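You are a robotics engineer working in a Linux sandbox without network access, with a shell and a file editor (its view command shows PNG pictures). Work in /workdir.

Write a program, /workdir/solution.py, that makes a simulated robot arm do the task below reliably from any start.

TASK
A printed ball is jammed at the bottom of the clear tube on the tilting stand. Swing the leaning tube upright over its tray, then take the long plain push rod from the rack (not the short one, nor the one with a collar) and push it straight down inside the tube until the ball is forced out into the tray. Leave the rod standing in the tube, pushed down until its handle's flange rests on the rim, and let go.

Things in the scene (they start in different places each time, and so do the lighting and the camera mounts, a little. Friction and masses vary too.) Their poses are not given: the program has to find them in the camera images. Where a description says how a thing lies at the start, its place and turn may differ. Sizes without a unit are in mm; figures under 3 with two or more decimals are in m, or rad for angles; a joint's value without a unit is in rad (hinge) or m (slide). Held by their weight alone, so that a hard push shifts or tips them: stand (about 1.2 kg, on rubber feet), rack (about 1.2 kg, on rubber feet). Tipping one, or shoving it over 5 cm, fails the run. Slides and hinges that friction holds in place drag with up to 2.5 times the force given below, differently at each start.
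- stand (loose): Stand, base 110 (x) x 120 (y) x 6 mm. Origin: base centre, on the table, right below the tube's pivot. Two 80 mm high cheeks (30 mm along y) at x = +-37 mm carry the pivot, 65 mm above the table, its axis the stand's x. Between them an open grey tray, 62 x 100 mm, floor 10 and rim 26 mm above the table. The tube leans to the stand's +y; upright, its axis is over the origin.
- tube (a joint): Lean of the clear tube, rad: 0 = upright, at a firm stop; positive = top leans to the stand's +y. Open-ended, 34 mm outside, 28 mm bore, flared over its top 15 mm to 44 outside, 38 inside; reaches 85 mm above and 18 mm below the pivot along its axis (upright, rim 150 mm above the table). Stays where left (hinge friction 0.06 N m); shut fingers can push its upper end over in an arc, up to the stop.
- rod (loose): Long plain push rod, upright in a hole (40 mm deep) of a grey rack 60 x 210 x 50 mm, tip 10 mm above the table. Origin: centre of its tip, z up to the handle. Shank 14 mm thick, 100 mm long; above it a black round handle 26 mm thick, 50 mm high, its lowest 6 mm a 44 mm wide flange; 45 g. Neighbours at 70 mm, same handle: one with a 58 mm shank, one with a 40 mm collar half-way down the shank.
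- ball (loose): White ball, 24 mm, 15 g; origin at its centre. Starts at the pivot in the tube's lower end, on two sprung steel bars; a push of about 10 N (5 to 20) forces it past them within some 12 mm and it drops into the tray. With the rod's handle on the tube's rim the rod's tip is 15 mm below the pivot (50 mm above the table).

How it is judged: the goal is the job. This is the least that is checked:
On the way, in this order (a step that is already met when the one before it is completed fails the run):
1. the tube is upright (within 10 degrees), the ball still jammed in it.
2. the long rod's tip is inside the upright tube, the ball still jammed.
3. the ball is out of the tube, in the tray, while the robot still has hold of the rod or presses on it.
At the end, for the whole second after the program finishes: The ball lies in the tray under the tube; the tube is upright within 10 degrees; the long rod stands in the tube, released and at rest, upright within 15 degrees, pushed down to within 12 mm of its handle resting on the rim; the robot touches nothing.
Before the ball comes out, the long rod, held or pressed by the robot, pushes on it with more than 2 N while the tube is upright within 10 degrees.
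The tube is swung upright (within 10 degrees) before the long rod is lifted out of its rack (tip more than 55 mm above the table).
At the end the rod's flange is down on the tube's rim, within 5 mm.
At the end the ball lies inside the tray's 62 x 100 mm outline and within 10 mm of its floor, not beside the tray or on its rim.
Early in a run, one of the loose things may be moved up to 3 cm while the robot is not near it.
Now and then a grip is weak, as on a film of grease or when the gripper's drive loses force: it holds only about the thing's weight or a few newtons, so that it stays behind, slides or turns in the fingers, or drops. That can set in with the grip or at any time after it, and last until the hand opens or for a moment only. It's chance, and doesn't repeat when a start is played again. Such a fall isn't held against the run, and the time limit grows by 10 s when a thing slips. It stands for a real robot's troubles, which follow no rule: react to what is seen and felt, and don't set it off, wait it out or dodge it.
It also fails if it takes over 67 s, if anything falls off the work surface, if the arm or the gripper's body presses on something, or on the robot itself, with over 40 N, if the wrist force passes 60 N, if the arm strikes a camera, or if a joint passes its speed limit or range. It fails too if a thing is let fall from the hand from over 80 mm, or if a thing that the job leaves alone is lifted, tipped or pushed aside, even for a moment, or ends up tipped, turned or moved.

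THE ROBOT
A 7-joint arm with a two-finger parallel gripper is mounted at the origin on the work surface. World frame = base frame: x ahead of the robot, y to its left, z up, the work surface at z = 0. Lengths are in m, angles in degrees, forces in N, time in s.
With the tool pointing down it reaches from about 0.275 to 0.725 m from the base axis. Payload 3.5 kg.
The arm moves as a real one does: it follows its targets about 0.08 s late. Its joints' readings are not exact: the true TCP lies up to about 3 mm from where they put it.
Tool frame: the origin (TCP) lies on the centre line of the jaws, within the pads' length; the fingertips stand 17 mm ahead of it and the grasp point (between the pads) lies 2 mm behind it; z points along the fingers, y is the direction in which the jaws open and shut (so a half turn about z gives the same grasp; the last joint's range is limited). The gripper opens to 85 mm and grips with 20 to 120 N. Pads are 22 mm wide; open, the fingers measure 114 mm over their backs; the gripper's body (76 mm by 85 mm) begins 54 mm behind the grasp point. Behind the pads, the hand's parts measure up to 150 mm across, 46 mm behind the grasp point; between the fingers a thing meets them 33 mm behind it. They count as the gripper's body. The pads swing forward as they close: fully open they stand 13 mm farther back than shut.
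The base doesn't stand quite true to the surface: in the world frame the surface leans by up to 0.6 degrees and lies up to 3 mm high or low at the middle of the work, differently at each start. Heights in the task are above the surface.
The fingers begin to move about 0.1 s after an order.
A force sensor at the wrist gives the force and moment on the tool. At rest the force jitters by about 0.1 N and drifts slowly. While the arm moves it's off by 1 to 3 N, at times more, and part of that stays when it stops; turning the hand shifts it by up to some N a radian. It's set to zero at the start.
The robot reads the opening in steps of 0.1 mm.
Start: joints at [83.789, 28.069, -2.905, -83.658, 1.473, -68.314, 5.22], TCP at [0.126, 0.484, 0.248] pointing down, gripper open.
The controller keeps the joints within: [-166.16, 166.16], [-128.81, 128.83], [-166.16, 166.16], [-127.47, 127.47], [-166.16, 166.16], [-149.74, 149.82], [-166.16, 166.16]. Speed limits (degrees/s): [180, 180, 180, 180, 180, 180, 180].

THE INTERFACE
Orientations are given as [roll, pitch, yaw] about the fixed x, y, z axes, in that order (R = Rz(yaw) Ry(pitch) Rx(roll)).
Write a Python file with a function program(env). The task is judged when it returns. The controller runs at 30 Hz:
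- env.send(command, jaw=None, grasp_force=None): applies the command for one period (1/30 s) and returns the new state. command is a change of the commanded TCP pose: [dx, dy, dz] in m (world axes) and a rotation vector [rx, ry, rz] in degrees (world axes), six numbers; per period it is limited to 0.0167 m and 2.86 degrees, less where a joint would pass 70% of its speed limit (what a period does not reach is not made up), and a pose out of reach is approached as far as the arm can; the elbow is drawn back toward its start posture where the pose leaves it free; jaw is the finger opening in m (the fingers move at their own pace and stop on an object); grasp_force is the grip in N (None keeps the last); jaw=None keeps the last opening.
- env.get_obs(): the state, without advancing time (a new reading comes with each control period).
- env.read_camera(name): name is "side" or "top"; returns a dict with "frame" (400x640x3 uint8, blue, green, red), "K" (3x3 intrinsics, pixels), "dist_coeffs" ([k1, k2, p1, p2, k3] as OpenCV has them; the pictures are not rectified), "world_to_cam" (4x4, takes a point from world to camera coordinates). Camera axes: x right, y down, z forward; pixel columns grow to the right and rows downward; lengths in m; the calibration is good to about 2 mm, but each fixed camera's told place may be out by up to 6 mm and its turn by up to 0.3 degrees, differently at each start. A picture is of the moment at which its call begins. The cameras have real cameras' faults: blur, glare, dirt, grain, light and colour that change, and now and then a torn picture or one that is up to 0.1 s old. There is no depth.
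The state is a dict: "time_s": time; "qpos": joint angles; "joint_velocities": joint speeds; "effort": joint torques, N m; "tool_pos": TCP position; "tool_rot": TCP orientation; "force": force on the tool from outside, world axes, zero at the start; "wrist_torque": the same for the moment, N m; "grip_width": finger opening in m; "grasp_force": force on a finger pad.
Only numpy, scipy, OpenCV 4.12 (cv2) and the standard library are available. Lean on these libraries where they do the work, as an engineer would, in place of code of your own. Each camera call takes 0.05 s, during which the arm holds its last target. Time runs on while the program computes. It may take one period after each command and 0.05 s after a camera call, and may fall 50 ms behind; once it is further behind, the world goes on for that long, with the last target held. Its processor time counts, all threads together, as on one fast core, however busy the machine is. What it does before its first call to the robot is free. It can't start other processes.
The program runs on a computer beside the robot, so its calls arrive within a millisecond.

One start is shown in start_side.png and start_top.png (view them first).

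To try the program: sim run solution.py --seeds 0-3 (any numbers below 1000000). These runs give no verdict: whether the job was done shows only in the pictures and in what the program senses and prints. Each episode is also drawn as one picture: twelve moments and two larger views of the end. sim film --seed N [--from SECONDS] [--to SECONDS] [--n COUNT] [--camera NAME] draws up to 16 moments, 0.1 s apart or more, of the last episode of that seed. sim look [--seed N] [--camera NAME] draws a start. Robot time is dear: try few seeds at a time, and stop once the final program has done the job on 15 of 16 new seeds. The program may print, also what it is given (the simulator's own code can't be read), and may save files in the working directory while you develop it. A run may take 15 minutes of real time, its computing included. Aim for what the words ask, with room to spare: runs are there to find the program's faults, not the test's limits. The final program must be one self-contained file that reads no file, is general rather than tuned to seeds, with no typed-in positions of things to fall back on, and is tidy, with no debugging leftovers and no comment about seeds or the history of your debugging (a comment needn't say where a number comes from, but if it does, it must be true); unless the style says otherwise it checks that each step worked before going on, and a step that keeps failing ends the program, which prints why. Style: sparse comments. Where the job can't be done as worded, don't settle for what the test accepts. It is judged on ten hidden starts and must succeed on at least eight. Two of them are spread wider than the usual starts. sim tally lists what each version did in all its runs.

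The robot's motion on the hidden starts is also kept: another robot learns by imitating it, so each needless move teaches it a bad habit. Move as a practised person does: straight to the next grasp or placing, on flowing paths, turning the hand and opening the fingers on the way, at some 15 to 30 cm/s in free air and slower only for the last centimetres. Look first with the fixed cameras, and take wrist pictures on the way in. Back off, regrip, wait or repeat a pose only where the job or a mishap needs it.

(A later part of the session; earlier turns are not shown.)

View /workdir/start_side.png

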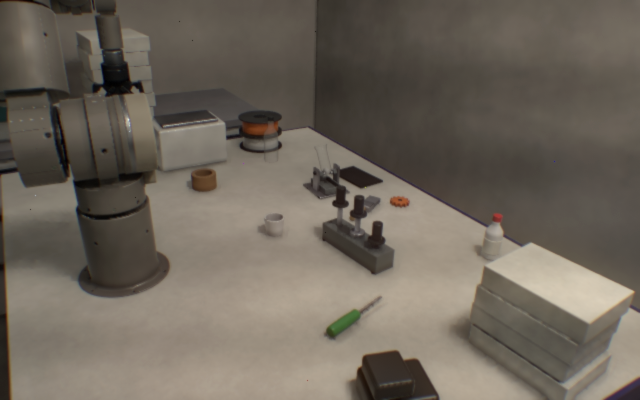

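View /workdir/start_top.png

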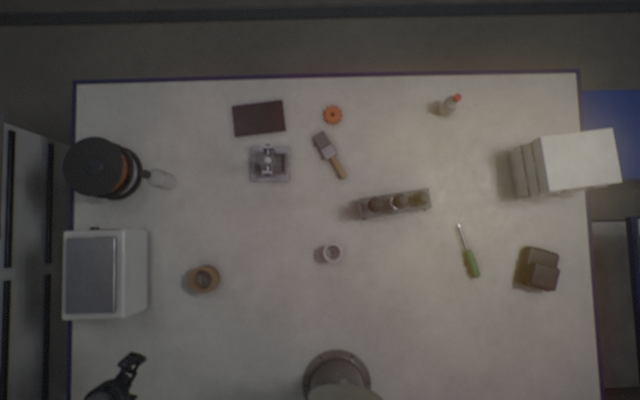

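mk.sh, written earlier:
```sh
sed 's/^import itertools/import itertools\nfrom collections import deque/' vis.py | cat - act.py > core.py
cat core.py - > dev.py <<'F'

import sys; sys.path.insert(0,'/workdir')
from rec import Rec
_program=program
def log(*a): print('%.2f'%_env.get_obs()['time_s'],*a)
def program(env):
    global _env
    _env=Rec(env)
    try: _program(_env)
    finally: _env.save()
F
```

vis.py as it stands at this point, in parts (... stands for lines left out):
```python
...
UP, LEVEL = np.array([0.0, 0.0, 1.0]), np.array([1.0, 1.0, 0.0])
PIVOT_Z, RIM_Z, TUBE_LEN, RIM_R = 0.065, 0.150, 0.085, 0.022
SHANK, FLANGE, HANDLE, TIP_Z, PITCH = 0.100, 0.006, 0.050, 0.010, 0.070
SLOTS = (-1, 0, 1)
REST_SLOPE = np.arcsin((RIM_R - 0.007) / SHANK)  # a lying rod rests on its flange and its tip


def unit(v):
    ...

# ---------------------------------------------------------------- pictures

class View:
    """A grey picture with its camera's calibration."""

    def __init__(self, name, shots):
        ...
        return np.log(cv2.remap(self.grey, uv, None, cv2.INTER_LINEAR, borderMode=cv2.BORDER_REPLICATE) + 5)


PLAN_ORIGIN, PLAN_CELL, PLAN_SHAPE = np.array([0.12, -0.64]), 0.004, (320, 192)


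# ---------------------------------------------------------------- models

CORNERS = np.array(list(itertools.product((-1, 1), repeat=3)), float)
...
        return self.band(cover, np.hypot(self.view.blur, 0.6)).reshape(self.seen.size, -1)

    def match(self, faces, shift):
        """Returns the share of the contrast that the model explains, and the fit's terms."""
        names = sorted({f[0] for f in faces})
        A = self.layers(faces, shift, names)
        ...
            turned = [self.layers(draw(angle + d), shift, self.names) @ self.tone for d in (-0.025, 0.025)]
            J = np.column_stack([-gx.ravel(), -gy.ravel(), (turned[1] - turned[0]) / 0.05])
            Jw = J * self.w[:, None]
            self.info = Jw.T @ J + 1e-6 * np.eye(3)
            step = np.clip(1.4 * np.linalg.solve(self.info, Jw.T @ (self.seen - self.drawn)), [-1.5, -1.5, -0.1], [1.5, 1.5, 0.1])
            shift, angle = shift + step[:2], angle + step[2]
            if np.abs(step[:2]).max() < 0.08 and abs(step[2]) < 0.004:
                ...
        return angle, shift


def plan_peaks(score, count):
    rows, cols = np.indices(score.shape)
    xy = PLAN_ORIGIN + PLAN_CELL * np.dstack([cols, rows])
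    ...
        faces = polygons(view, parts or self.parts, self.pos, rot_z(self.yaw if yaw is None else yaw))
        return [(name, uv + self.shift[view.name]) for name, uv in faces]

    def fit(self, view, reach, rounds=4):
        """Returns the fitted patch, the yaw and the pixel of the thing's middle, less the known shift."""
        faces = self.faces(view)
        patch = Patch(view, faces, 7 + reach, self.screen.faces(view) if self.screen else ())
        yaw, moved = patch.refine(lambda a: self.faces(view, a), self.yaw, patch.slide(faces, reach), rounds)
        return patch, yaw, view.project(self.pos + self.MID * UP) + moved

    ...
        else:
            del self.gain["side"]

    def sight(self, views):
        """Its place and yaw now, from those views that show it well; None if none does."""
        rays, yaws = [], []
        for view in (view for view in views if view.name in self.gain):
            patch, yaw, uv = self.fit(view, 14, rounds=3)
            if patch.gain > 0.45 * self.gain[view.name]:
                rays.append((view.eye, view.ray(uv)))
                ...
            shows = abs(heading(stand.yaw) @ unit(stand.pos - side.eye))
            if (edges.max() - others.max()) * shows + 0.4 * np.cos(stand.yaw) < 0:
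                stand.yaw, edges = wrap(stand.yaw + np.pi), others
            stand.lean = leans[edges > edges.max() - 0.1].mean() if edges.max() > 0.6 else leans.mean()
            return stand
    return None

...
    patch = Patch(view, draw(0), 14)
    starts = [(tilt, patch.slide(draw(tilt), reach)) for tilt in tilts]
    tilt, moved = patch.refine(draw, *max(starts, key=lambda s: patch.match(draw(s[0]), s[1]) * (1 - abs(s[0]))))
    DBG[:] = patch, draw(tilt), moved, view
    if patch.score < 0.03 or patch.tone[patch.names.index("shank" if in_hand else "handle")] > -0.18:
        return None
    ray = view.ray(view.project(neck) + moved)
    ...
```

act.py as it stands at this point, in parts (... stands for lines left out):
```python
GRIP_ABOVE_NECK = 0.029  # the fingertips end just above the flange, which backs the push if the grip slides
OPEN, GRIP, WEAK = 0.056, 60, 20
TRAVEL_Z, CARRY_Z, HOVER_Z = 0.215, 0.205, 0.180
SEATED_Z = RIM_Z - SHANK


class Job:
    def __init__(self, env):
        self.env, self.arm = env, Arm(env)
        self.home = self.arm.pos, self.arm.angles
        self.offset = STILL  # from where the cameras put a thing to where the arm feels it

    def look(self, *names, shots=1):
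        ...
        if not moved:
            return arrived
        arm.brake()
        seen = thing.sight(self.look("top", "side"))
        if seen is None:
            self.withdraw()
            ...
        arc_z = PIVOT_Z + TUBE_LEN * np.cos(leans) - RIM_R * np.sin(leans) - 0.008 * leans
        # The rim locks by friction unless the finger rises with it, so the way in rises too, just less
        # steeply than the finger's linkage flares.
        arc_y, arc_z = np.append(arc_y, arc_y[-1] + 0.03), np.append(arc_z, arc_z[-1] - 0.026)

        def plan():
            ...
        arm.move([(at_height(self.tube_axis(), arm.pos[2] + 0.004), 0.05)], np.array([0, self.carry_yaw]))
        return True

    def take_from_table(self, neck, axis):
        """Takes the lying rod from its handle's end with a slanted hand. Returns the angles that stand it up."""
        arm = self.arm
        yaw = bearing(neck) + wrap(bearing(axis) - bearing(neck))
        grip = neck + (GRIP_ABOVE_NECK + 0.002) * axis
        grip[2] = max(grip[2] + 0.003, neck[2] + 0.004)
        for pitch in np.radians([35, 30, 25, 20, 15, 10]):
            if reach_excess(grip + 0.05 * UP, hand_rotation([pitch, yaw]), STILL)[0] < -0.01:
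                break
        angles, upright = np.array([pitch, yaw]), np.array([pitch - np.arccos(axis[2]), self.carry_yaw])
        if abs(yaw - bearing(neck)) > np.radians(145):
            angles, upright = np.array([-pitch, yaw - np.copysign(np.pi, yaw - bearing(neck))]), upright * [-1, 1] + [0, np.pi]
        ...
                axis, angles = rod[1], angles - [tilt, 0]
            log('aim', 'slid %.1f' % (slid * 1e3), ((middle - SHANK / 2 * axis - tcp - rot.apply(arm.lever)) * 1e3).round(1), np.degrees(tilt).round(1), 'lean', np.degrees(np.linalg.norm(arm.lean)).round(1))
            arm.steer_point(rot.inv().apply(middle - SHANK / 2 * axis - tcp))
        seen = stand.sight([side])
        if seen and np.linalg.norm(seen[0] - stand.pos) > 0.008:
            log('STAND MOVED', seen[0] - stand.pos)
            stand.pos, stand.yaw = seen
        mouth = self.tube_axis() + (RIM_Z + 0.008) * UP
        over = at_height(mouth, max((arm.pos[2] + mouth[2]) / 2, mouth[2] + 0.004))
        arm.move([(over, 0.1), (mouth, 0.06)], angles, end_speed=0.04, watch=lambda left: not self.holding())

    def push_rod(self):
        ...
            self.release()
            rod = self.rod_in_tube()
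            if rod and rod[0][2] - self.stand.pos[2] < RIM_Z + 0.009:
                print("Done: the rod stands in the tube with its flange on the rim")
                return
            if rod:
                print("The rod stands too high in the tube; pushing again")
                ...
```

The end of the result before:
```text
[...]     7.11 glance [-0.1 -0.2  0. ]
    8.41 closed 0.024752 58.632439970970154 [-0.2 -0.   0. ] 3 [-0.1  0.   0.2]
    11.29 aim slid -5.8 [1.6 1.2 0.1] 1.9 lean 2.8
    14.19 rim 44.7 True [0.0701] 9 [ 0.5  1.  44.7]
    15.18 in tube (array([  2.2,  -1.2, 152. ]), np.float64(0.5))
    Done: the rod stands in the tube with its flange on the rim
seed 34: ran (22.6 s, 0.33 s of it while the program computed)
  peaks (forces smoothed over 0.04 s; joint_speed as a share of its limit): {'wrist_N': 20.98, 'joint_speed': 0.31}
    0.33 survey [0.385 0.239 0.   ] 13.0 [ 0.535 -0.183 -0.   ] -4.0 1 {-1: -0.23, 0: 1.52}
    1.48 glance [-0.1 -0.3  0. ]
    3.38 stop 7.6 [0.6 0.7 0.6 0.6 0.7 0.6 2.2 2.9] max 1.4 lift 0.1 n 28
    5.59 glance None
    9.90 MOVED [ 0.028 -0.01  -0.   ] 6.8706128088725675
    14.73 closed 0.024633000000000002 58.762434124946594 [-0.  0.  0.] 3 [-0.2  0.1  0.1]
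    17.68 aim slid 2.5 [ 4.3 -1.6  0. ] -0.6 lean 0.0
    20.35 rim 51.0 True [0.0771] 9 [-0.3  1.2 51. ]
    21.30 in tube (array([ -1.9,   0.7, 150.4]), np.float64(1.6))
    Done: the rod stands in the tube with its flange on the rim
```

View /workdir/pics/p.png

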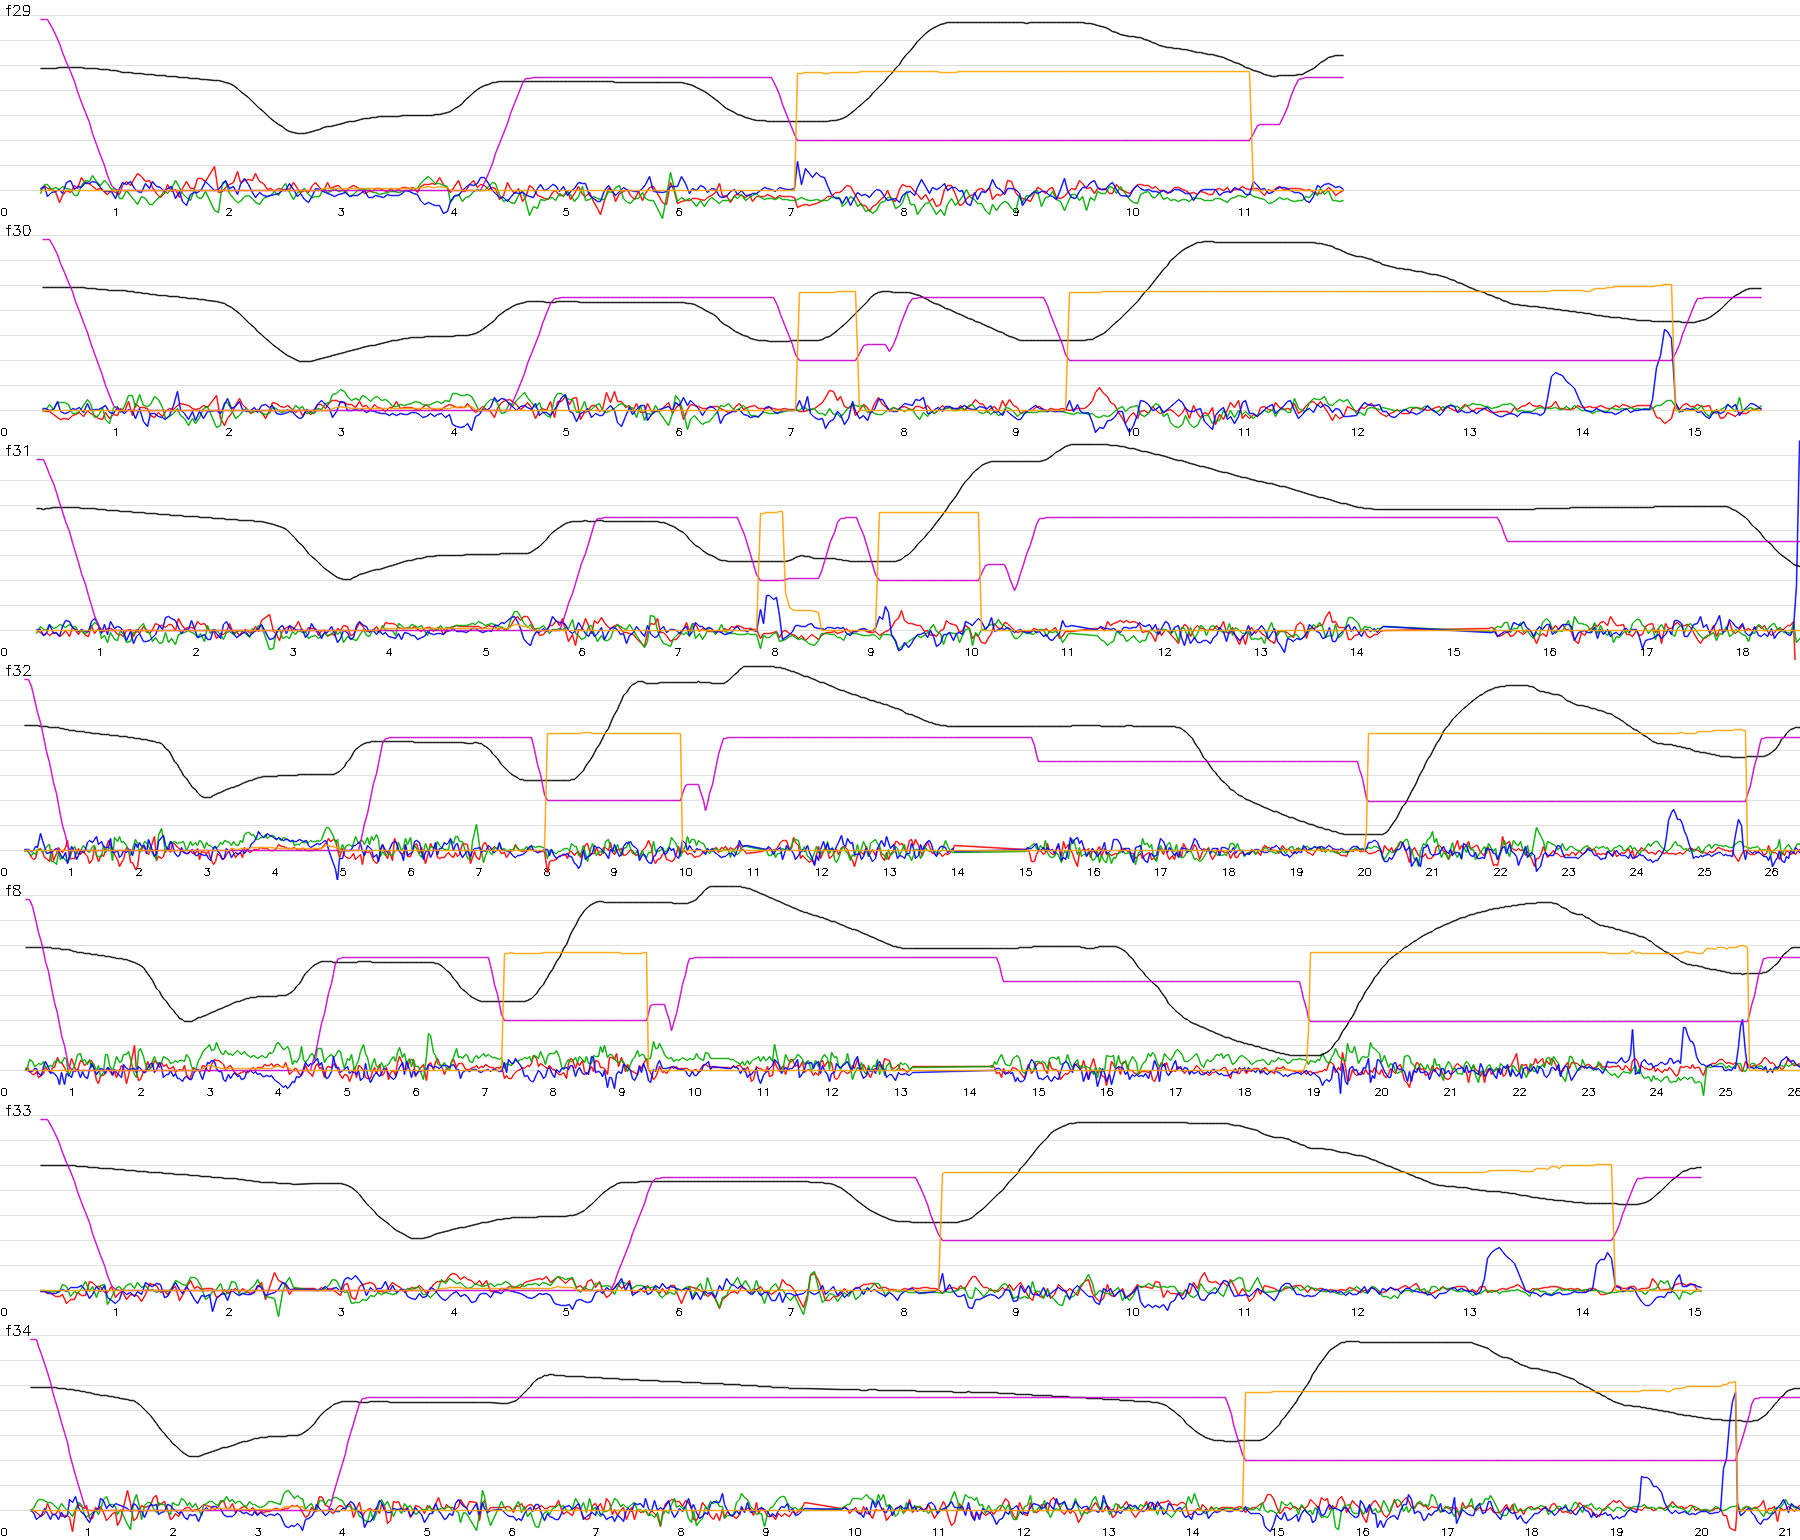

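```bash
cd /workdir; python3 - <<'E'
s=open('vis.py').read()
def rep(a,b):
    global s
    assert a in s,a
    s=s.replace(a,b)
rep('''    def fit(self, view, reach, rounds=4):''','''    def fit(self, view, reach, turn=0.0):''')
rep('''        faces = self.faces(view)
        patch = Patch(view, faces, 7 + reach,''','''        faces = self.faces(view, self.yaw + turn)
        patch = Patch(view, faces, 7 + reach,''')
rep("self.yaw, patch.slide(faces, reach), rounds)","self.yaw + turn, patch.slide(faces, reach))")
rep('''    def sight(self, views):''','''    def sight(self, views, turns=(0.0,)):''')
rep("patch, yaw, uv = self.fit(view, 14, rounds=3)","patch, yaw, uv = max((self.fit(view, 14, turn) for turn in turns), key=lambda fit: fit[0].gain)")
rep('''            stand.lean = leans[edges > edges.max() - 0.1].mean() if edges.max() > 0.6 else leans.mean()
''','''            seen = leans[edges > edges.max() - 0.1].mean()
            stand.lean = leans.mean() + 0.65 * (edges.max() > 0.6) * (seen - leans.mean())
''')
rep("    DBG[:] = patch, draw(tilt), moved, view\n",""); rep("DBG=[]\n","")
rep("SLOTS = (-1, 0, 1)\n","SLOTS = (-1, 0, 1)\nTURNS = (-0.24, -0.12, 0.0, 0.12, 0.24)  # yaw changes tried for a thing that has been moved\n")
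rep('''PLAN_ORIGIN, PLAN_CELL, PLAN_SHAPE = np.array([0.12, -0.64]), 0.004, (320, 192)


''','')
rep('''class View:''','''PLAN_ORIGIN, PLAN_CELL, PLAN_SHAPE = np.array([0.12, -0.64]), 0.004, (320, 192)  # a grid over the arm's reach


class View:''')
rep('''        self.colour = np.median([s["frame"] for s in shots], axis=0).astype(np.float32) \\
            if len(shots) > 1 else shots[0]["frame"].astype(np.float32)
''','''        frames = [shot["frame"] for shot in shots]
        self.colour = (np.median(frames, axis=0) if len(frames) > 1 else frames[0]).astype(np.float32)
''')
rep('"""A grey picture with','"""A picture with')
rep('''def plan_peaks''','''# ---------------------------------------------------------------- finding things

def plan_peaks''')
rep('''"""Returns the share of the contrast that the model explains, and the fit's terms."""''','''"""Returns the share of the contrast that the model explains; gain is the amount."""''')
rep("self.info = Jw.T @ J + 1e-6 * np.eye(3)\n            step = np.clip(1.4 * np.linalg.solve(self.info, Jw.T @ (self.seen - self.drawn)), [-1.5, -1.5, -0.1], [1.5, 1.5, 0.1])",
"step = 1.4 * np.linalg.solve(Jw.T @ J + 1e-6 * np.eye(3), Jw.T @ (self.seen - self.drawn))\n            step = np.clip(step, [-1.5, -1.5, -0.1], [1.5, 1.5, 0.1])")
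s='''"""Swing the leaning tube upright, then push its jammed ball out with the long plain rod.

The stand and the rack are found by drawing their models into both cameras' pictures. The tube's stop, the
ball and the rim are found by touch, and the side camera checks the rod in the hand and in the tube.
Lengths are in m, angles in rad.
"""
'''+s
open('vis.py','w').write(s)

s=open('act.py').read()
rep('seen = thing.sight(self.look("top", "side"))','seen = thing.sight(self.look("top", "side"), TURNS)')
rep('''        seen = stand.sight([side])
        if seen and np.linalg.norm(seen[0] - stand.pos) > 0.008:
''','''        seen = stand.sight([side])
        if seen is None and "side" in stand.gain:
            arm.brake()
            seen = stand.sight([side], TURNS)
        log('stand', seen and ((seen[0] - stand.pos) * 1e3).round(1))
        if seen and max(np.linalg.norm(seen[0] - stand.pos), 2.5 * abs((seen[0] - stand.pos) @ heading(self.carry_yaw))) > 0.007:
''')
rep("arc_z[-1] - 0.026","arc_z[-1] - 0.024")
rep('''        for pitch in np.radians([35, 30, 25, 20, 15, 10]):
            if reach_excess(grip + 0.05 * UP, hand_rotation([pitch, yaw]), STILL)[0] < -0.01:
                break
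''','''        clear = [pitch for pitch in np.radians([35, 30, 25, 20, 15, 10, 5]) if self.hand_fits(grip, hand_rotation([pitch, yaw]))]
        if not clear:
            raise Failure("the rod lies too close to the stand or the rack to be picked up")
        easy = [pitch for pitch in clear if reach_excess(grip + 0.05 * UP, hand_rotation([pitch, yaw]), STILL)[0] < -0.01]
        pitch = easy[0] if easy else clear[max(len(clear) - 2, 0)]
''')
rep('''    def take_from_table(''','''    def hand_fits(self, grip, rot):
        """Whether the hand can come down and in to this grasp clear of the stand, the tube and the rack."""
        solids = [(self.stand, part[3]) for part in self.stand.parts + [disc("tube", 0, 0, 0.1, RIM_Z, 2 * RIM_R)]]
        solids += [(self.rack, part[3]) for part in rack_model(self.rack.short, empty=self.slot)]
        solids += [(self.rack, np.array([[x, y, 0.05] for x in (-0.03, 0.03) for y in np.arange(-0.1, 0.11, 0.02)]))]
        points = np.vstack([thing.pos + self.offset + pts @ rot_z(thing.yaw).T for thing, pts in solids])
        back = grip - 0.06 * rot.apply(UP)
        for tcp in [grip, (grip + back) / 2] + [back + rise * UP for rise in (0, 0.04, 0.08)]:
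            x, y, z = rot.inv().apply(points - tcp).T
            for half_x, half_y, front, rear in HAND:
                if np.any((abs(x) < half_x) & (abs(y) < half_y) & (z < front) & (z > rear)):
                    return False
        return True

    def take_from_table(''')
rep("SEATED_Z = RIM_Z - SHANK\n","SEATED_Z = RIM_Z - SHANK\n# Fingers, linkage and body, as boxes in the tool frame with some room: half x, half y, front z, rear z.\nHAND = ((0.015, 0.040, 0.020, -0.02), (0.024, 0.074, -0.02, -0.11), (0.044, 0.048, -0.05, -0.30))\n")
rep('''                print("Done: the rod stands in the tube with its flange on the rim")
''','''                print("Done: the ball is out and the rod stands in the tube with its flange on the rim" if seated else
                      "The rod slipped from the fingers in the tube; it stands with its flange on the rim, so the ball is out")
''')
rep("        self.offset = STILL  # from","        self.yielded = STILL\n        self.offset = STILL  # from")
open('act.py','w').write(s)
E
sed -i 's/^import itertools\\nfrom//' mk.sh; cat >> mk.sh <<'E'
grep -v -E "^\s*log\(" core.py > solution.py
E
sh mk.sh; cat solution.py; awk 'length>120' solution.py | wc -l
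```

```text
"""Swing the leaning tube upright, then push its jammed ball out with the long plain rod.

The stand and the rack are found by drawing their models into both cameras' pictures. The tube's stop, the
ball and the rim are found by touch, and the side camera checks the rod in the hand and in the tube.
Lengths are in m, angles in rad.
"""
import copy
import itertools
from collections import Counter, deque

import cv2
import numpy as np
from scipy.spatial.transform import Rotation

cv2.setNumThreads(1)

UP, LEVEL = np.array([0.0, 0.0, 1.0]), np.array([1.0, 1.0, 0.0])
PIVOT_Z, RIM_Z, TUBE_LEN, RIM_R = 0.065, 0.150, 0.085, 0.022
SHANK, FLANGE, HANDLE, TIP_Z, PITCH = 0.100, 0.006, 0.050, 0.010, 0.070
SLOTS = (-1, 0, 1)
TURNS = (-0.24, -0.12, 0.0, 0.12, 0.24)  # yaw changes tried for a thing that has been moved
REST_SLOPE = np.arcsin((RIM_R - 0.007) / SHANK)  # a lying rod rests on its flange and its tip


def unit(v):
    return v / np.linalg.norm(v)


def heading(a):
    return np.array([np.cos(a), np.sin(a), 0.0])


def bearing(v):
    return np.arctan2(v[1], v[0])


def rot_z(a):
    c, s = np.cos(a), np.sin(a)
    return np.array([[c, -s, 0], [s, c, 0], [0, 0, 1.0]])


def wrap(a, period=2 * np.pi):
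    return (a + period / 2) % period - period / 2


# ---------------------------------------------------------------- pictures

PLAN_ORIGIN, PLAN_CELL, PLAN_SHAPE = np.array([0.12, -0.64]), 0.004, (320, 192)  # a grid over the arm's reach


class View:
    """A picture with its camera's calibration."""

    def __init__(self, name, shots):
        self.name = name
        frames = [shot["frame"] for shot in shots]
        self.colour = (np.median(frames, axis=0) if len(frames) > 1 else frames[0]).astype(np.float32)
        self.grey = cv2.cvtColor(self.colour, cv2.COLOR_BGR2GRAY)
        self.K, self.dist = shots[0]["K"], shots[0]["dist_coeffs"]
        self.R, self.t = shots[0]["world_to_cam"][:3, :3], shots[0]["world_to_cam"][:3, 3]
        self.rvec = cv2.Rodrigues(self.R)[0]
        self.eye = -self.R.T @ self.t
        self.blur = 1.1 if name == "top" else 0.9

    def project(self, points):
        points = np.asarray(points, float)
        uv = cv2.projectPoints(points.reshape(-1, 3), self.rvec, self.t, self.K, self.dist)[0]
        return uv.reshape(points.shape[:-1] + (2,))

    def ray(self, uv):
        xy = cv2.undistortPoints(np.array([[uv]], float), self.K, self.dist)[0, 0]
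        return unit(self.R.T @ np.append(xy, 1))

    def changes(self, before, around):
        """A copy that is dark where the picture differs from an earlier one; exposure is matched near a point."""
        u, v = np.clip(self.project(around), 0, np.array(self.grey.shape[::-1]) - 1).astype(int)
        window = np.s_[max(v - 70, 0):v + 70, max(u - 60, 0):u + 60]
        now, then = (cv2.GaussianBlur(view.colour[window], (3, 3), 0.6) + 12 for view in (self, before))
        ratio = np.log(now / then)
        ratio -= np.median(ratio, axis=1, keepdims=True)
        view = copy.copy(self)
        view.grey = np.ones_like(self.grey)
        view.grey[window] -= 0.6 * np.tanh(np.sqrt((ratio ** 2).mean(2)) / 0.3)
        return view

    def plan(self, z):
        """The picture's log brightness resampled on the PLAN grid at height z."""
        step = 8
        xs = PLAN_ORIGIN[0] + PLAN_CELL * (np.arange(PLAN_SHAPE[1] // step) * step + (step - 1) / 2)
        ys = PLAN_ORIGIN[1] + PLAN_CELL * (np.arange(PLAN_SHAPE[0] // step) * step + (step - 1) / 2)
        uv = self.project(np.dstack([*np.meshgrid(xs, ys), np.full((len(ys), len(xs)), z)]))
        uv = cv2.resize(uv.astype(np.float32), PLAN_SHAPE[::-1])
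        return np.log(cv2.remap(self.grey, uv, None, cv2.INTER_LINEAR, borderMode=cv2.BORDER_REPLICATE) + 5)


# ---------------------------------------------------------------- models

CORNERS = np.array(list(itertools.product((-1, 1), repeat=3)), float)
BOX_FACES = [([0, 1, 3, 2], [4, 5, 7, 6]), ([0, 1, 5, 4], [2, 3, 7, 6]), ([0, 2, 6, 4], [1, 3, 7, 5])]
RING = np.array([heading(a) for a in np.arange(16) * np.pi / 8])
SPHERE = np.vstack([RING * np.cos(a) + UP * np.sin(a) for a in np.radians([-60, -30, 0, 30, 60])] + [UP, -UP])


def box(name, x, y, z0, z1, dx, dy, layer=1):
    return name, "box", layer, np.array([x, y, (z0 + z1) / 2]) + CORNERS * [dx / 2, dy / 2, (z1 - z0) / 2]


def disc(name, x, y, z0, z1, d, layer=1):
    return name, "disc", layer, np.vstack([RING * d / 2 + [x, y, z] for z in (z0, z1)])


def stand_model():
    parts = [box("base", 0, 0, 0, 0.006, 0.110, 0.120, -1), box("floor", 0, 0, 0.006, 0.010, 0.062, 0.100, 0),
             ("ball", "ball", 1, SPHERE * 0.012 + UP * PIVOT_Z)]
    for s in (-1, 1):
        parts += [box("cheek", s * 0.037, 0, 0.006, 0.080, 0.006, 0.030),
                  box("wall", s * 0.030, 0, 0.006, 0.026, 0.002, 0.100),
                  box("wall", 0, s * 0.049, 0.006, 0.026, 0.062, 0.002),
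                  box("pin", s * 0.025, 0, 0.058, 0.072, 0.017, 0.014),
                  box("bolt", s * 0.043, 0, 0.060, 0.070, 0.005, 0.010)]
    return parts


def handle_model(y, neck):
    return [disc("flange", 0, y, neck, neck + FLANGE, 0.044), disc("handle", 0, y, neck + FLANGE, neck + HANDLE, 0.026)]


def rod_model(shank=SHANK):
    """The long rod along z, with the underside of its flange at the origin."""
    return handle_model(0, 0) + [disc("shank", 0, 0, -shank, 0, 0.014)]


def rack_model(short, collars=(), empty=None):
    parts = [box("rack", 0, 0, 0, 0.050, 0.060, 0.210, 0)]
    for slot in (s for s in SLOTS if s != empty):
        y, neck = slot * PITCH, TIP_Z + (0.058 if slot == short else SHANK)
        parts += handle_model(y, neck)
        if slot in collars:
            parts += [disc(f"shade{slot}", 0, y, 0.05, 0.05, 0.042), disc(f"collar{slot}", 0, y, 0.058, 0.064, 0.040)]
        parts.append(disc("stub" if slot == short else "shank", 0, y, 0.064 if slot in collars else 0.05, neck, 0.014))
    return parts


def polygons(view, parts, pos, R):
    """The model's visible faces, far to near, as (label, pixel outline)."""
    eye = R.T @ (view.eye - pos)
    uv = view.project(np.vstack([p[3] for p in parts]) @ R.T + pos)
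    uv = np.split(uv, np.cumsum([len(p[3]) for p in parts])[:-1])
    mids = [p[3].mean(0) for p in parts]
    faces = []
    for i in sorted(range(len(parts)), key=lambda i: (parts[i][2], *np.round(mids[i] * np.sign(eye), 4))):
        name, shape, _, pts = parts[i]
        if shape == "box":
            for axis in range(3):
                if not pts[0, axis] < eye[axis] < pts[7, axis]:
                    faces.append((name + "xyz"[axis], uv[i][BOX_FACES[axis][int(eye[axis] > pts[7, axis])]]))
        else:
            faces.append((name, cv2.convexHull(uv[i].astype(np.float32))[:, 0]))
            if shape == "disc":
                faces.append((name + "z", uv[i][16:] if (eye - mids[i]) @ (pts[16] - pts[0]) > 0 else uv[i][:16]))
    return faces


class Patch:
    """Compares part of a picture with a drawn model. Each kind of face takes the brightness that fits best,
    and both are band-passed, so that lighting and soft shadows matter little."""
    FINE = 3

    def __init__(self, view, faces, margin=7, hidden=()):
        self.view = view
        uv = np.vstack([f[1] for f in faces])
        size = np.array(view.grey.shape[::-1])
        self.lo = np.clip(uv.min(0).astype(int) - margin, 0, size - 8)
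        hi = np.clip(uv.max(0).astype(int) + margin + 1, self.lo + 8, size)
        crop = view.grey[self.lo[1]:hi[1], self.lo[0]:hi[0]]
        self.shape = crop.shape
        shown = np.ones(self.shape, np.float32)
        for _, outline in hidden:
            cv2.fillConvexPoly(shown, (outline - self.lo).round().astype(np.int32), 0)
        self.shown = cv2.erode(shown, np.ones((3, 3)))[..., None]
        self.seen = self.band(crop[..., None] / np.float32(np.percentile(crop, 85)), 0.6).ravel()
        rows, cols = np.indices(np.multiply(self.shape, self.FINE)) // self.FINE
        self.cell = (rows * self.shape[1] + cols).ravel()

    def band(self, img, blur):
        img = cv2.GaussianBlur(img, (7, 7), blur).reshape(img.shape) * self.shown
        mean = cv2.blur(img, (9, 9)).reshape(img.shape) / (cv2.blur(self.shown, (9, 9))[..., None] + 1e-4)
        return img - mean * self.shown

    def layers(self, faces, shift, names):
        canvas = np.zeros(np.multiply(self.shape, self.FINE), np.uint8)
        for name, uv in faces:
            pts = (uv + shift - self.lo + 0.5) * self.FINE - 0.5
            pts = 16 * (pts - np.clip(pts - pts.mean(0), -0.45, 0.45))
            cv2.fillConvexPoly(canvas, pts.round().astype(np.int32), names.index(name) + 1 if name in names else 0, shift=4)
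        n = len(names) + 1
        cover = np.bincount(self.cell * n + canvas.ravel(), minlength=self.seen.size * n)
        cover = cover.reshape(*self.shape, n)[..., 1:].astype(np.float32) / self.FINE ** 2
        return self.band(cover, np.hypot(self.view.blur, 0.6)).reshape(self.seen.size, -1)

    def match(self, faces, shift):
        """Returns the share of the contrast that the model explains; gain is the amount."""
        names = sorted({f[0] for f in faces})
        A = self.layers(faces, shift, names)
        w = np.ones_like(self.seen)
        for _ in range(2):
            Aw = A * w[:, None]
            tone = np.linalg.solve(Aw.T @ A + 0.02 * np.eye(len(names)), Aw.T @ self.seen).astype(np.float32)
            drawn = A @ tone
            w = 1 / (1 + ((self.seen - drawn) / 0.05) ** 2)
        self.names, self.tone, self.drawn, self.w = names, tone, drawn, w
        contrast = np.log1p((self.seen / 0.05) ** 2).sum() + 1
        self.gain = float(contrast + np.log(w).sum())
        self.score = self.gain / contrast
        return self.score

    def slide(self, faces, reach):
        """The shift, within reach (pixels across, pixels down), at which the model explains most."""
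        across, down = np.broadcast_to(reach, 2)
        A = self.layers(faces, 0, sorted({f[0] for f in faces}))
        seen = cv2.copyMakeBorder(np.tanh(self.seen / 0.15).reshape(self.shape), down, down, across, across, cv2.BORDER_CONSTANT)
        b = np.dstack([cv2.matchTemplate(seen, a.reshape(self.shape), cv2.TM_CCORR) for a in A.T.copy()])
        score = ((b @ np.linalg.inv(A.T @ A + 0.2 * np.eye(A.shape[1]))) * b).sum(2)
        return np.array(cv2.minMaxLoc(score)[3], float) - reach

    def refine(self, draw, angle, shift, rounds=4):
        """Gauss-Newton on one angle of the model and its shift in the picture."""
        for _ in range(rounds):
            self.match(draw(angle), shift)
            gy, gx = np.gradient(self.drawn.reshape(self.shape))
            turned = [self.layers(draw(angle + d), shift, self.names) @ self.tone for d in (-0.025, 0.025)]
            J = np.column_stack([-gx.ravel(), -gy.ravel(), (turned[1] - turned[0]) / 0.05])
            Jw = J * self.w[:, None]
            step = 1.4 * np.linalg.solve(Jw.T @ J + 1e-6 * np.eye(3), Jw.T @ (self.seen - self.drawn))
            step = np.clip(step, [-1.5, -1.5, -0.1], [1.5, 1.5, 0.1])
            shift, angle = shift + step[:2], angle + step[2]
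            if np.abs(step[:2]).max() < 0.08 and abs(step[2]) < 0.004:
                break
        self.match(draw(angle), shift)
        return angle, shift


# ---------------------------------------------------------------- finding things

def plan_peaks(score, count):
    rows, cols = np.indices(score.shape)
    xy = PLAN_ORIGIN + PLAN_CELL * np.dstack([cols, rows])
    reach = np.linalg.norm(xy, axis=2)
    peak = (score == cv2.dilate(score, np.ones((15, 15)))) & (reach > 0.24) & (reach < 0.80) & (abs(xy[..., 1]) < 1.4 * xy[..., 0])
    found = sorted(zip(*np.nonzero(peak)), key=lambda rc: -score[rc])[:count]
    return [(rc, np.append(xy[rc], 0)) for rc in found]


def plan_grid(half, yaw):
    """Object-frame x and y of the cells of a square template."""
    u, v = np.meshgrid(*[np.arange(-half, half + 1) * PLAN_CELL] * 2)
    return u * np.cos(yaw) + v * np.sin(yaw), v * np.cos(yaw) - u * np.sin(yaw)


def mean_under(img, mask):
    return cv2.filter2D(img, -1, (mask / mask.sum()).astype(np.float32))


def spread_under(img, mask):
    return np.sqrt(np.maximum(mean_under(img ** 2, mask) - mean_under(img, mask) ** 2, 0) + 0.05 ** 2)


def stand_guesses(top):
    """A white spot, with the dark tray round it, on the plain lighter table."""
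    high, low = top.plan(PIVOT_Z), top.plan(0.02)
    r = np.hypot(*plan_grid(24, 0))
    ring, outside = (r > 0.016) & (r < 0.026), (r > 0.075) & (r < 0.095)
    spot = mean_under(high, r < 0.009) - mean_under(high, ring)
    tray = mean_under(low, outside) - mean_under(low, (r > 0.018) & (r < 0.045))
    score = np.minimum(spot, 2 * tray) / (spread_under(high, ring) + spread_under(low, outside))
    return [pos for _, pos in plan_peaks(score, 3)]


def rack_guesses(top):
    """A dark bar with three darker spots."""
    img = top.plan(0.06)
    yaws = np.radians(np.arange(-90, 90, 12))
    scores = []
    for yaw in yaws:
        x, y = plan_grid(34, yaw)
        bar = (abs(x) < 0.032) & (abs(y) < 0.107)
        spots = np.hypot(x, wrap(y, PITCH)) < 0.02
        around = (abs(x) < 0.065) & (abs(y) < 0.135)
        shape = -1.0 * bar - 0.5 * (bar & spots)
        shape = (shape - shape[around].mean()) * around
        scores.append(cv2.filter2D(img, -1, (shape / (shape ** 2).sum()).astype(np.float32)))
    best = np.max(scores, 0) / spread_under(img, np.hypot(x, y) < 0.13)
    which = np.argmax(scores, 0)
    return [(pos, yaws[which[rc]]) for rc, pos in plan_peaks(best, 3)]


def meet(rays, z, weight=4):
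    """The point nearest to the cameras' rays and, with more weight, to the height z."""
    A, b = weight * np.outer(UP, UP), weight * z * UP
    for eye, d in rays:
        across = np.eye(3) - np.outer(d, d)
        A, b = A + across, b + across @ eye
    return np.linalg.solve(A, b)


class Thing:
    """A model and its pose on the table, as the cameras have it. shift holds, for each camera, how far off
    that pose it sees the thing, which comes of the errors in their calibration."""
    MID = 0.05

    def __init__(self, parts, pos, yaw, screen=None):
        self.parts, self.pos, self.yaw, self.screen = parts, pos, yaw, screen
        self.shift = dict(screen.shift) if screen else {"top": np.zeros(2), "side": np.zeros(2)}
        self.score, self.gain = {}, {}

    def faces(self, view, yaw=None, parts=None):
        faces = polygons(view, parts or self.parts, self.pos, rot_z(self.yaw if yaw is None else yaw))
        return [(name, uv + self.shift[view.name]) for name, uv in faces]

    def fit(self, view, reach, turn=0.0):
        """Returns the fitted patch, the yaw and the pixel of the thing's middle, less the known shift."""
        faces = self.faces(view, self.yaw + turn)
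        patch = Patch(view, faces, 7 + reach, self.screen.faces(view) if self.screen else ())
        yaw, moved = patch.refine(lambda a: self.faces(view, a), self.yaw + turn, patch.slide(faces, reach))
< truncated lines 325-797 >
... the handle is held firmly."""
        arm = self.arm
        arm.jaw, arm.grip = 0.0, GRIP
        arm.hold(4)
        zero, start, gripped = arm.baseline(2), arm.pos, 0
        for _ in range(24):
            force = arm.force(zero)
            gripped += arm.obs["grip_width"] < 0.029
            if gripped > 2 and np.linalg.norm(force[:2]) < 1.2 or gripped > 12:
                break
            arm.step(arm.pos + give_way(force, 0.6) * DT)
        self.yielded = arm.pos - start
        if not self.holding() or arm.obs["grasp_force"] < WEAK:
            return False
        arm.steer_point(arm.target_rot.inv().apply(tip - start))
        return True

    def holding(self):
        return 0.019 < self.arm.obs["grip_width"] < 0.031

    def let_go(self):
        self.arm.steer_point(STILL)
        self.arm.jaw = OPEN
        for _ in range(20):
            self.arm.step()
            if self.arm.obs["grip_width"] > 0.036:
                break

    def grasp(self, tip):
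        """Closes on the handle, once more if the grip is weak."""
        for _ in range(3):
            if self.close_on_rod(tip):
                return True
            found = self.holding()
            self.let_go()
            if not found:
                break
        return False

    def take_from_rack(self, after_swing):
        arm, rack = self.arm, self.rack

        def tip():
            return rack.pos + self.offset + rot_z(rack.yaw) @ [0, self.slot * PITCH, TIP_Z]

        def plan():
            grip = tip() + (SHANK + GRIP_ABOVE_NECK) * UP
            legs = self.leave_tube() if after_swing and arm.pos[2] < 0.18 else []
            legs += [(at_height(grip, TRAVEL_Z), FREE), (grip + 0.025 * UP, 0.2), (grip, 0.08)]
            across = wrap(rack.yaw + np.pi / 2 - self.carry_yaw, np.pi)
            return legs, np.array([0, self.carry_yaw + across - np.clip(across, -0.5, 0.5)])

        if np.linalg.norm((tip() - arm.pos)[:2]) < 0.006:
            self.let_go()
            arrived = arm.move([(tip() + (SHANK + GRIP_ABOVE_NECK) * UP, 0.1)], watch=self.entering(1.0))
        else:
            arrived = self.approach(rack, plan, 0.13, self.entering(0.05), radius=0.045, turn=(0.1, 0.8))
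        arm.brake()
        if not (arrived and self.grasp(tip())):
            return False
        self.offset = self.offset + self.yielded
        return True

    def take_from_tube(self, neck, axis):
        arm = self.arm
        grip = neck + GRIP_ABOVE_NECK * axis
        tilt = np.arcsin(axis @ heading(self.carry_yaw))
        above = at_height(grip, max(grip[2] + 0.06, min(arm.pos[2], 0.28)))
        arm.move([(above, FREE)], np.array([tilt, self.carry_yaw]))
        if not (arm.move([(grip + 0.03 * UP, 0.2), (grip, 0.08)], watch=self.entering(0.05)) and self.grasp(neck - SHANK * axis)):
            return False
        arm.move([(at_height(self.tube_axis(), arm.pos[2] + 0.004), 0.05)], np.array([0, self.carry_yaw]))
        return True

    def hand_fits(self, grip, rot):
        """Whether the hand can come down and in to this grasp clear of the stand, the tube and the rack."""
        solids = [(self.stand, part[3]) for part in self.stand.parts + [disc("tube", 0, 0, 0.1, RIM_Z, 2 * RIM_R)]]
        solids += [(self.rack, part[3]) for part in rack_model(self.rack.short, empty=self.slot)]
        solids += [(self.rack, np.array([[x, y, 0.05] for x in (-0.03, 0.03) for y in np.arange(-0.1, 0.11, 0.02)]))]
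        points = np.vstack([thing.pos + self.offset + pts @ rot_z(thing.yaw).T for thing, pts in solids])
        back = grip - 0.06 * rot.apply(UP)
        for tcp in [grip, (grip + back) / 2] + [back + rise * UP for rise in (0, 0.04, 0.08)]:
            x, y, z = rot.inv().apply(points - tcp).T
            for half_x, half_y, front, rear in HAND:
                if np.any((abs(x) < half_x) & (abs(y) < half_y) & (z < front) & (z > rear)):
                    return False
        return True

    def take_from_table(self, neck, axis):
        """Takes the lying rod from its handle's end with a slanted hand. Returns the angles that stand it up."""
        arm = self.arm
        yaw = bearing(neck) + wrap(bearing(axis) - bearing(neck))
        grip = neck + (GRIP_ABOVE_NECK + 0.002) * axis
        grip[2] = max(grip[2] + 0.003, neck[2] + 0.004)
        clear = [pitch for pitch in np.radians([35, 30, 25, 20, 15, 10, 5]) if self.hand_fits(grip, hand_rotation([pitch, yaw]))]
        if not clear:
            raise Failure("the rod lies too close to the stand or the rack to be picked up")
        easy = [pitch for pitch in clear if reach_excess(grip + 0.05 * UP, hand_rotation([pitch, yaw]), STILL)[0] < -0.01]
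        pitch = easy[0] if easy else clear[max(len(clear) - 2, 0)]
        angles, upright = np.array([pitch, yaw]), np.array([pitch - np.arccos(axis[2]), self.carry_yaw])
        if abs(yaw - bearing(neck)) > np.radians(145):
            angles, upright = np.array([-pitch, yaw - np.copysign(np.pi, yaw - bearing(neck))]), upright * [-1, 1] + [0, np.pi]
        back = grip - 0.06 * hand_rotation(angles).apply(UP)
        legs = [(at_height(back, 0.25), FREE), (back + 0.03 * UP, 0.2), (back, 0.07), (grip, 0.04)]
        if not arm.move(legs, angles, turn=(0.0, 0.7), watch=self.entering(0.2, 0.044)):
            arm.brake()
            arm.move([(arm.pos + 0.006 * UP, 0.05)])
            if np.linalg.norm(arm.point - grip) > 0.012:
                return None
        return upright if self.grasp(neck - SHANK * axis) else None

    # ------------------------------------------------------------ using the rod

    def tube_axis(self):
        return self.stand.pos + self.offset

    def put_back(self, bottom):
        """Lowers the rod into its hole, slowly wherever a rod that has slid could touch. True if it is in."""
        arm, zero = self.arm, self.arm.baseline(8)
        while self.holding() and arm.pos[2] > bottom[2] + 0.008:
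            if arm.force(zero)[2] > 4:
                arm.relieve()
                return arm.point[2] < bottom[2] + 0.036
            height = arm.pos[2] - bottom[2]
            arm.steer(-UP * (0.08 if arm.obs["grasp_force"] < WEAK else np.interp(height, [0.08, 0.11], [0.025, 0.15])), 1.5)
        arm.brake()
        return True

    def carry(self, upright=None):
        """Brings the rod's tip over the tube, from the rack or, given the angles that stand it up, from the table.
        Returns where the rod is then thought to be."""
        arm, start = self.arm, self.arm.pos
        axis = self.tube_axis()
        legs = [(start + 0.045 * UP, 0.16), (at_height(start, CARRY_Z), FREE),
                (at_height(axis, CARRY_Z), FREE), (axis + HOVER_Z * UP, 0.12)]
        risen = 0.15 / (0.22 + np.linalg.norm((axis - start)[:2]))
        angles = np.array([0, self.carry_yaw]) if upright is None else upright
        may_return = upright is None

        def over_hole():
            return may_return and np.linalg.norm((arm.pos - start)[:2]) < 0.001

        def watch(left):
            return not self.holding() or arm.obs["grasp_force"] < WEAK and over_hole()

        while not arm.move(legs, angles, end_speed=0.05, radius=0.07, turn=(risen, 0.93), watch=watch):
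            stayed = over_hole() and arm.point[2] < 0.10
            arm.brake()
            if not self.holding():
                return "rack" if stayed else "unknown"
            if self.put_back(start):
                return "rack"
            legs, may_return = legs[1:], False
        return "hand"

    def aim(self):
        """Measures the rod against the stand in the side view, and brings its tip to the mouth of the tube."""
        arm, stand = self.arm, self.stand
        for _ in range(3):
            tcp, rot, neck = arm.obs["tool_pos"], arm.rot, arm.point + SHANK * UP
            side, = self.look("side")
            rod = see_standing_rod(side, self.side, stand.shift["side"], neck - self.offset - 0.012 * UP, in_hand=True)
            if rod:
                break
            arm.brake()
        angles = arm.angles
        if rod:
            # A small slide or tilt is within the picture's error, and the arm's own reading is kept.
            axis, slid = Rotation.from_rotvec(arm.lean).apply(UP), (neck - self.offset - rod[0]) @ rod[1]
            middle = rod[0] + self.offset - (SHANK / 2 - slid * (slid < 0.008)) * rod[1]
            tilt = np.arcsin((rod[1] - axis) @ heading(angles[1]))
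            if abs(tilt) > 0.06:
                axis, angles = rod[1], angles - [tilt, 0]
            arm.steer_point(rot.inv().apply(middle - SHANK / 2 * axis - tcp))
        seen = stand.sight([side])
        if seen is None and "side" in stand.gain:
            arm.brake()
            seen = stand.sight([side], TURNS)
        if seen and max(np.linalg.norm(seen[0] - stand.pos), 2.5 * abs((seen[0] - stand.pos) @ heading(self.carry_yaw))) > 0.007:
            stand.pos, stand.yaw = seen
        mouth = self.tube_axis() + (RIM_Z + 0.008) * UP
        over = at_height(mouth, max((arm.pos[2] + mouth[2]) / 2, mouth[2] + 0.004))
        arm.move([(over, 0.1), (mouth, 0.06)], angles, end_speed=0.04, watch=lambda left: not self.holding())

    def push_rod(self):
        """Feeds the rod down, through the ball's resistance, until its flange meets the rim. Once the ball has
        been felt to give, a light touch is the rim; otherwise only more force than any ball takes is."""
        arm, zero = self.arm, self.arm.baseline(8)
        floor = self.tube_axis()[2]
        pressed, ball_out, stuck = [], False, 0
        while self.holding():
            force, tip = arm.force(zero), arm.point[2] - floor
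            at_mouth = tip > RIM_Z - 0.03
            if at_mouth:
                stuck += force[2] > 4
                if stuck > 12 or force[2] > 12:
                    arm.relieve()
                    return "blocked"
                speed = np.interp(tip - RIM_Z, [-0.012, -0.002], [0.09, 0.04]) * np.clip(1.8 - force[2] / 2.2, -0.15, 1)
            else:
                if force[2] > (4 if ball_out else 28):
                    arm.relieve()
                    return "seated"
                if tip < SEATED_Z - 0.04:
                    return "blocked"
                if force[2] > 2.5:
                    pressed.append(tip)
                elif len(pressed) < 4:
                    pressed = []
                elif tip < pressed[0] - 0.016:
                    ball_out = True
                to_rim = tip - pressed[0] + 0.025 if len(pressed) > 1 else tip - SEATED_Z
                speed = np.interp(to_rim, [0.003, 0.008, 0.036, 0.048], [0.016, 0.03, 0.03, 0.09])
                speed *= np.clip(1.2 - force[2] / 25, 0.25, 1)
            sideways = give_way(force, 0.6 + abs(arm.angles[0]), 0.008) if at_mouth or force[2] < 3 else STILL
            arm.steer(sideways - speed * UP, 1.2)
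        return "dropped"

    def insert(self):
        """True once the rod feels seated, False if it has left the fingers."""
        arm = self.arm
        for nudge in (0.0, 0.009, -0.018, 0.027):
            self.offset = self.offset + nudge * heading(self.carry_yaw + np.pi / 2)
            self.aim()
            outcome = self.push_rod()
            if outcome != "blocked":
                return outcome == "seated"
            print("The rod did not go down the tube; aiming again")
            arm.brake()
            arm.move([(at_height(arm.pos, max(HOVER_Z, arm.pos[2] + 0.02)), 0.15)])
        raise Failure("the rod would not go down the tube")

    def release(self):
        """Lets go, and draws the fingers clear of a handle that may stand on the ball."""
        arm = self.arm
        seated = self.holding()
        arm.brake()
        self.let_go()
        clear = arm.pos - 0.03 * arm.rot.apply(UP)
        arm.move([(clear, 0.2), (at_height(clear, max(clear[2] + 0.005, 0.245 if seated else 0.27)), FREE)])

    def rod_in_tube(self):
        stand = self.stand
        for shots in (1, 3):
            rod = see_standing_rod(*self.look("side", shots=shots), self.side, stand.shift["side"], stand.pos + 0.163 * UP, in_hand=False)
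            if rod and np.linalg.norm((rod[0] - stand.pos)[:2]) < 0.022 and abs(rod[0][2] - stand.pos[2] - 0.162) < 0.024:
                return rod[0] + self.offset, rod[1]
        return None

    def search_for_rod(self):
        """Returns the place and axis of the lying rod, or None if it stands in the rack."""
        rack = self.rack
        for _ in range(2):
            views = self.look("top", "side", shots=3)
            gain = 0.0
            for view in views:
                patch = Patch(view, rack.faces(view))
                for sign, parts in ((1, rack.parts), (-1, rack_model(rack.short, empty=self.slot))):
                    gain += sign * patch.match(rack.faces(view, parts=parts), 0)
            if gain > 0:
                return None
            rod = find_lying_rod(views[0], self.top, (rack.shift["top"] + self.stand.shift["top"]) / 2)
            if rod:
                return rod[0] + self.offset + UP * (rack.pos[2] + self.stand.pos[2]) / 2, rod[1]
        raise Failure("the rod fell and was not found")

    def run(self):
        self.survey()
        self.swing_tube()
        where, rod = "rack", None
        for attempt in range(6):
            if where == "tube":
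                seated = self.take_from_tube(*rod) and self.push_rod() == "seated"
            else:
                if where == "rack":
                    where = self.carry() if self.take_from_rack(attempt == 0) else "unknown"
                else:
                    upright = self.take_from_table(*rod)
                    where = "unknown" if upright is None else self.carry(upright)
                if where == "rack":
                    print("The grip was weak and the rod is in the rack; taking it again")
                    continue
                seated = where == "hand" and self.insert()
            self.release()
            rod = self.rod_in_tube()
            if rod is None:
                self.withdraw()
                rod = self.rod_in_tube()
            if rod and rod[0][2] - self.stand.pos[2] < RIM_Z + (0.017 if seated else 0.006):
                print("Done: the ball is out and the rod stands in the tube with its flange on the rim" if seated else
                      "The rod slipped from the fingers in the tube; it stands with its flange on the rim, so the ball is out")
                return
            if rod:
                print("The rod stands in the tube but is not pushed home; taking it again")
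                where = "tube"
            else:
                print("The rod is not in the tube; looking for it")
                rod = self.search_for_rod()
                where = "table" if rod else "rack"
        raise Failure("the rod kept slipping")


def program(env):
    try:
        Job(env).run()
    except Failure as why:
        print("Stopped:", why)
16
```

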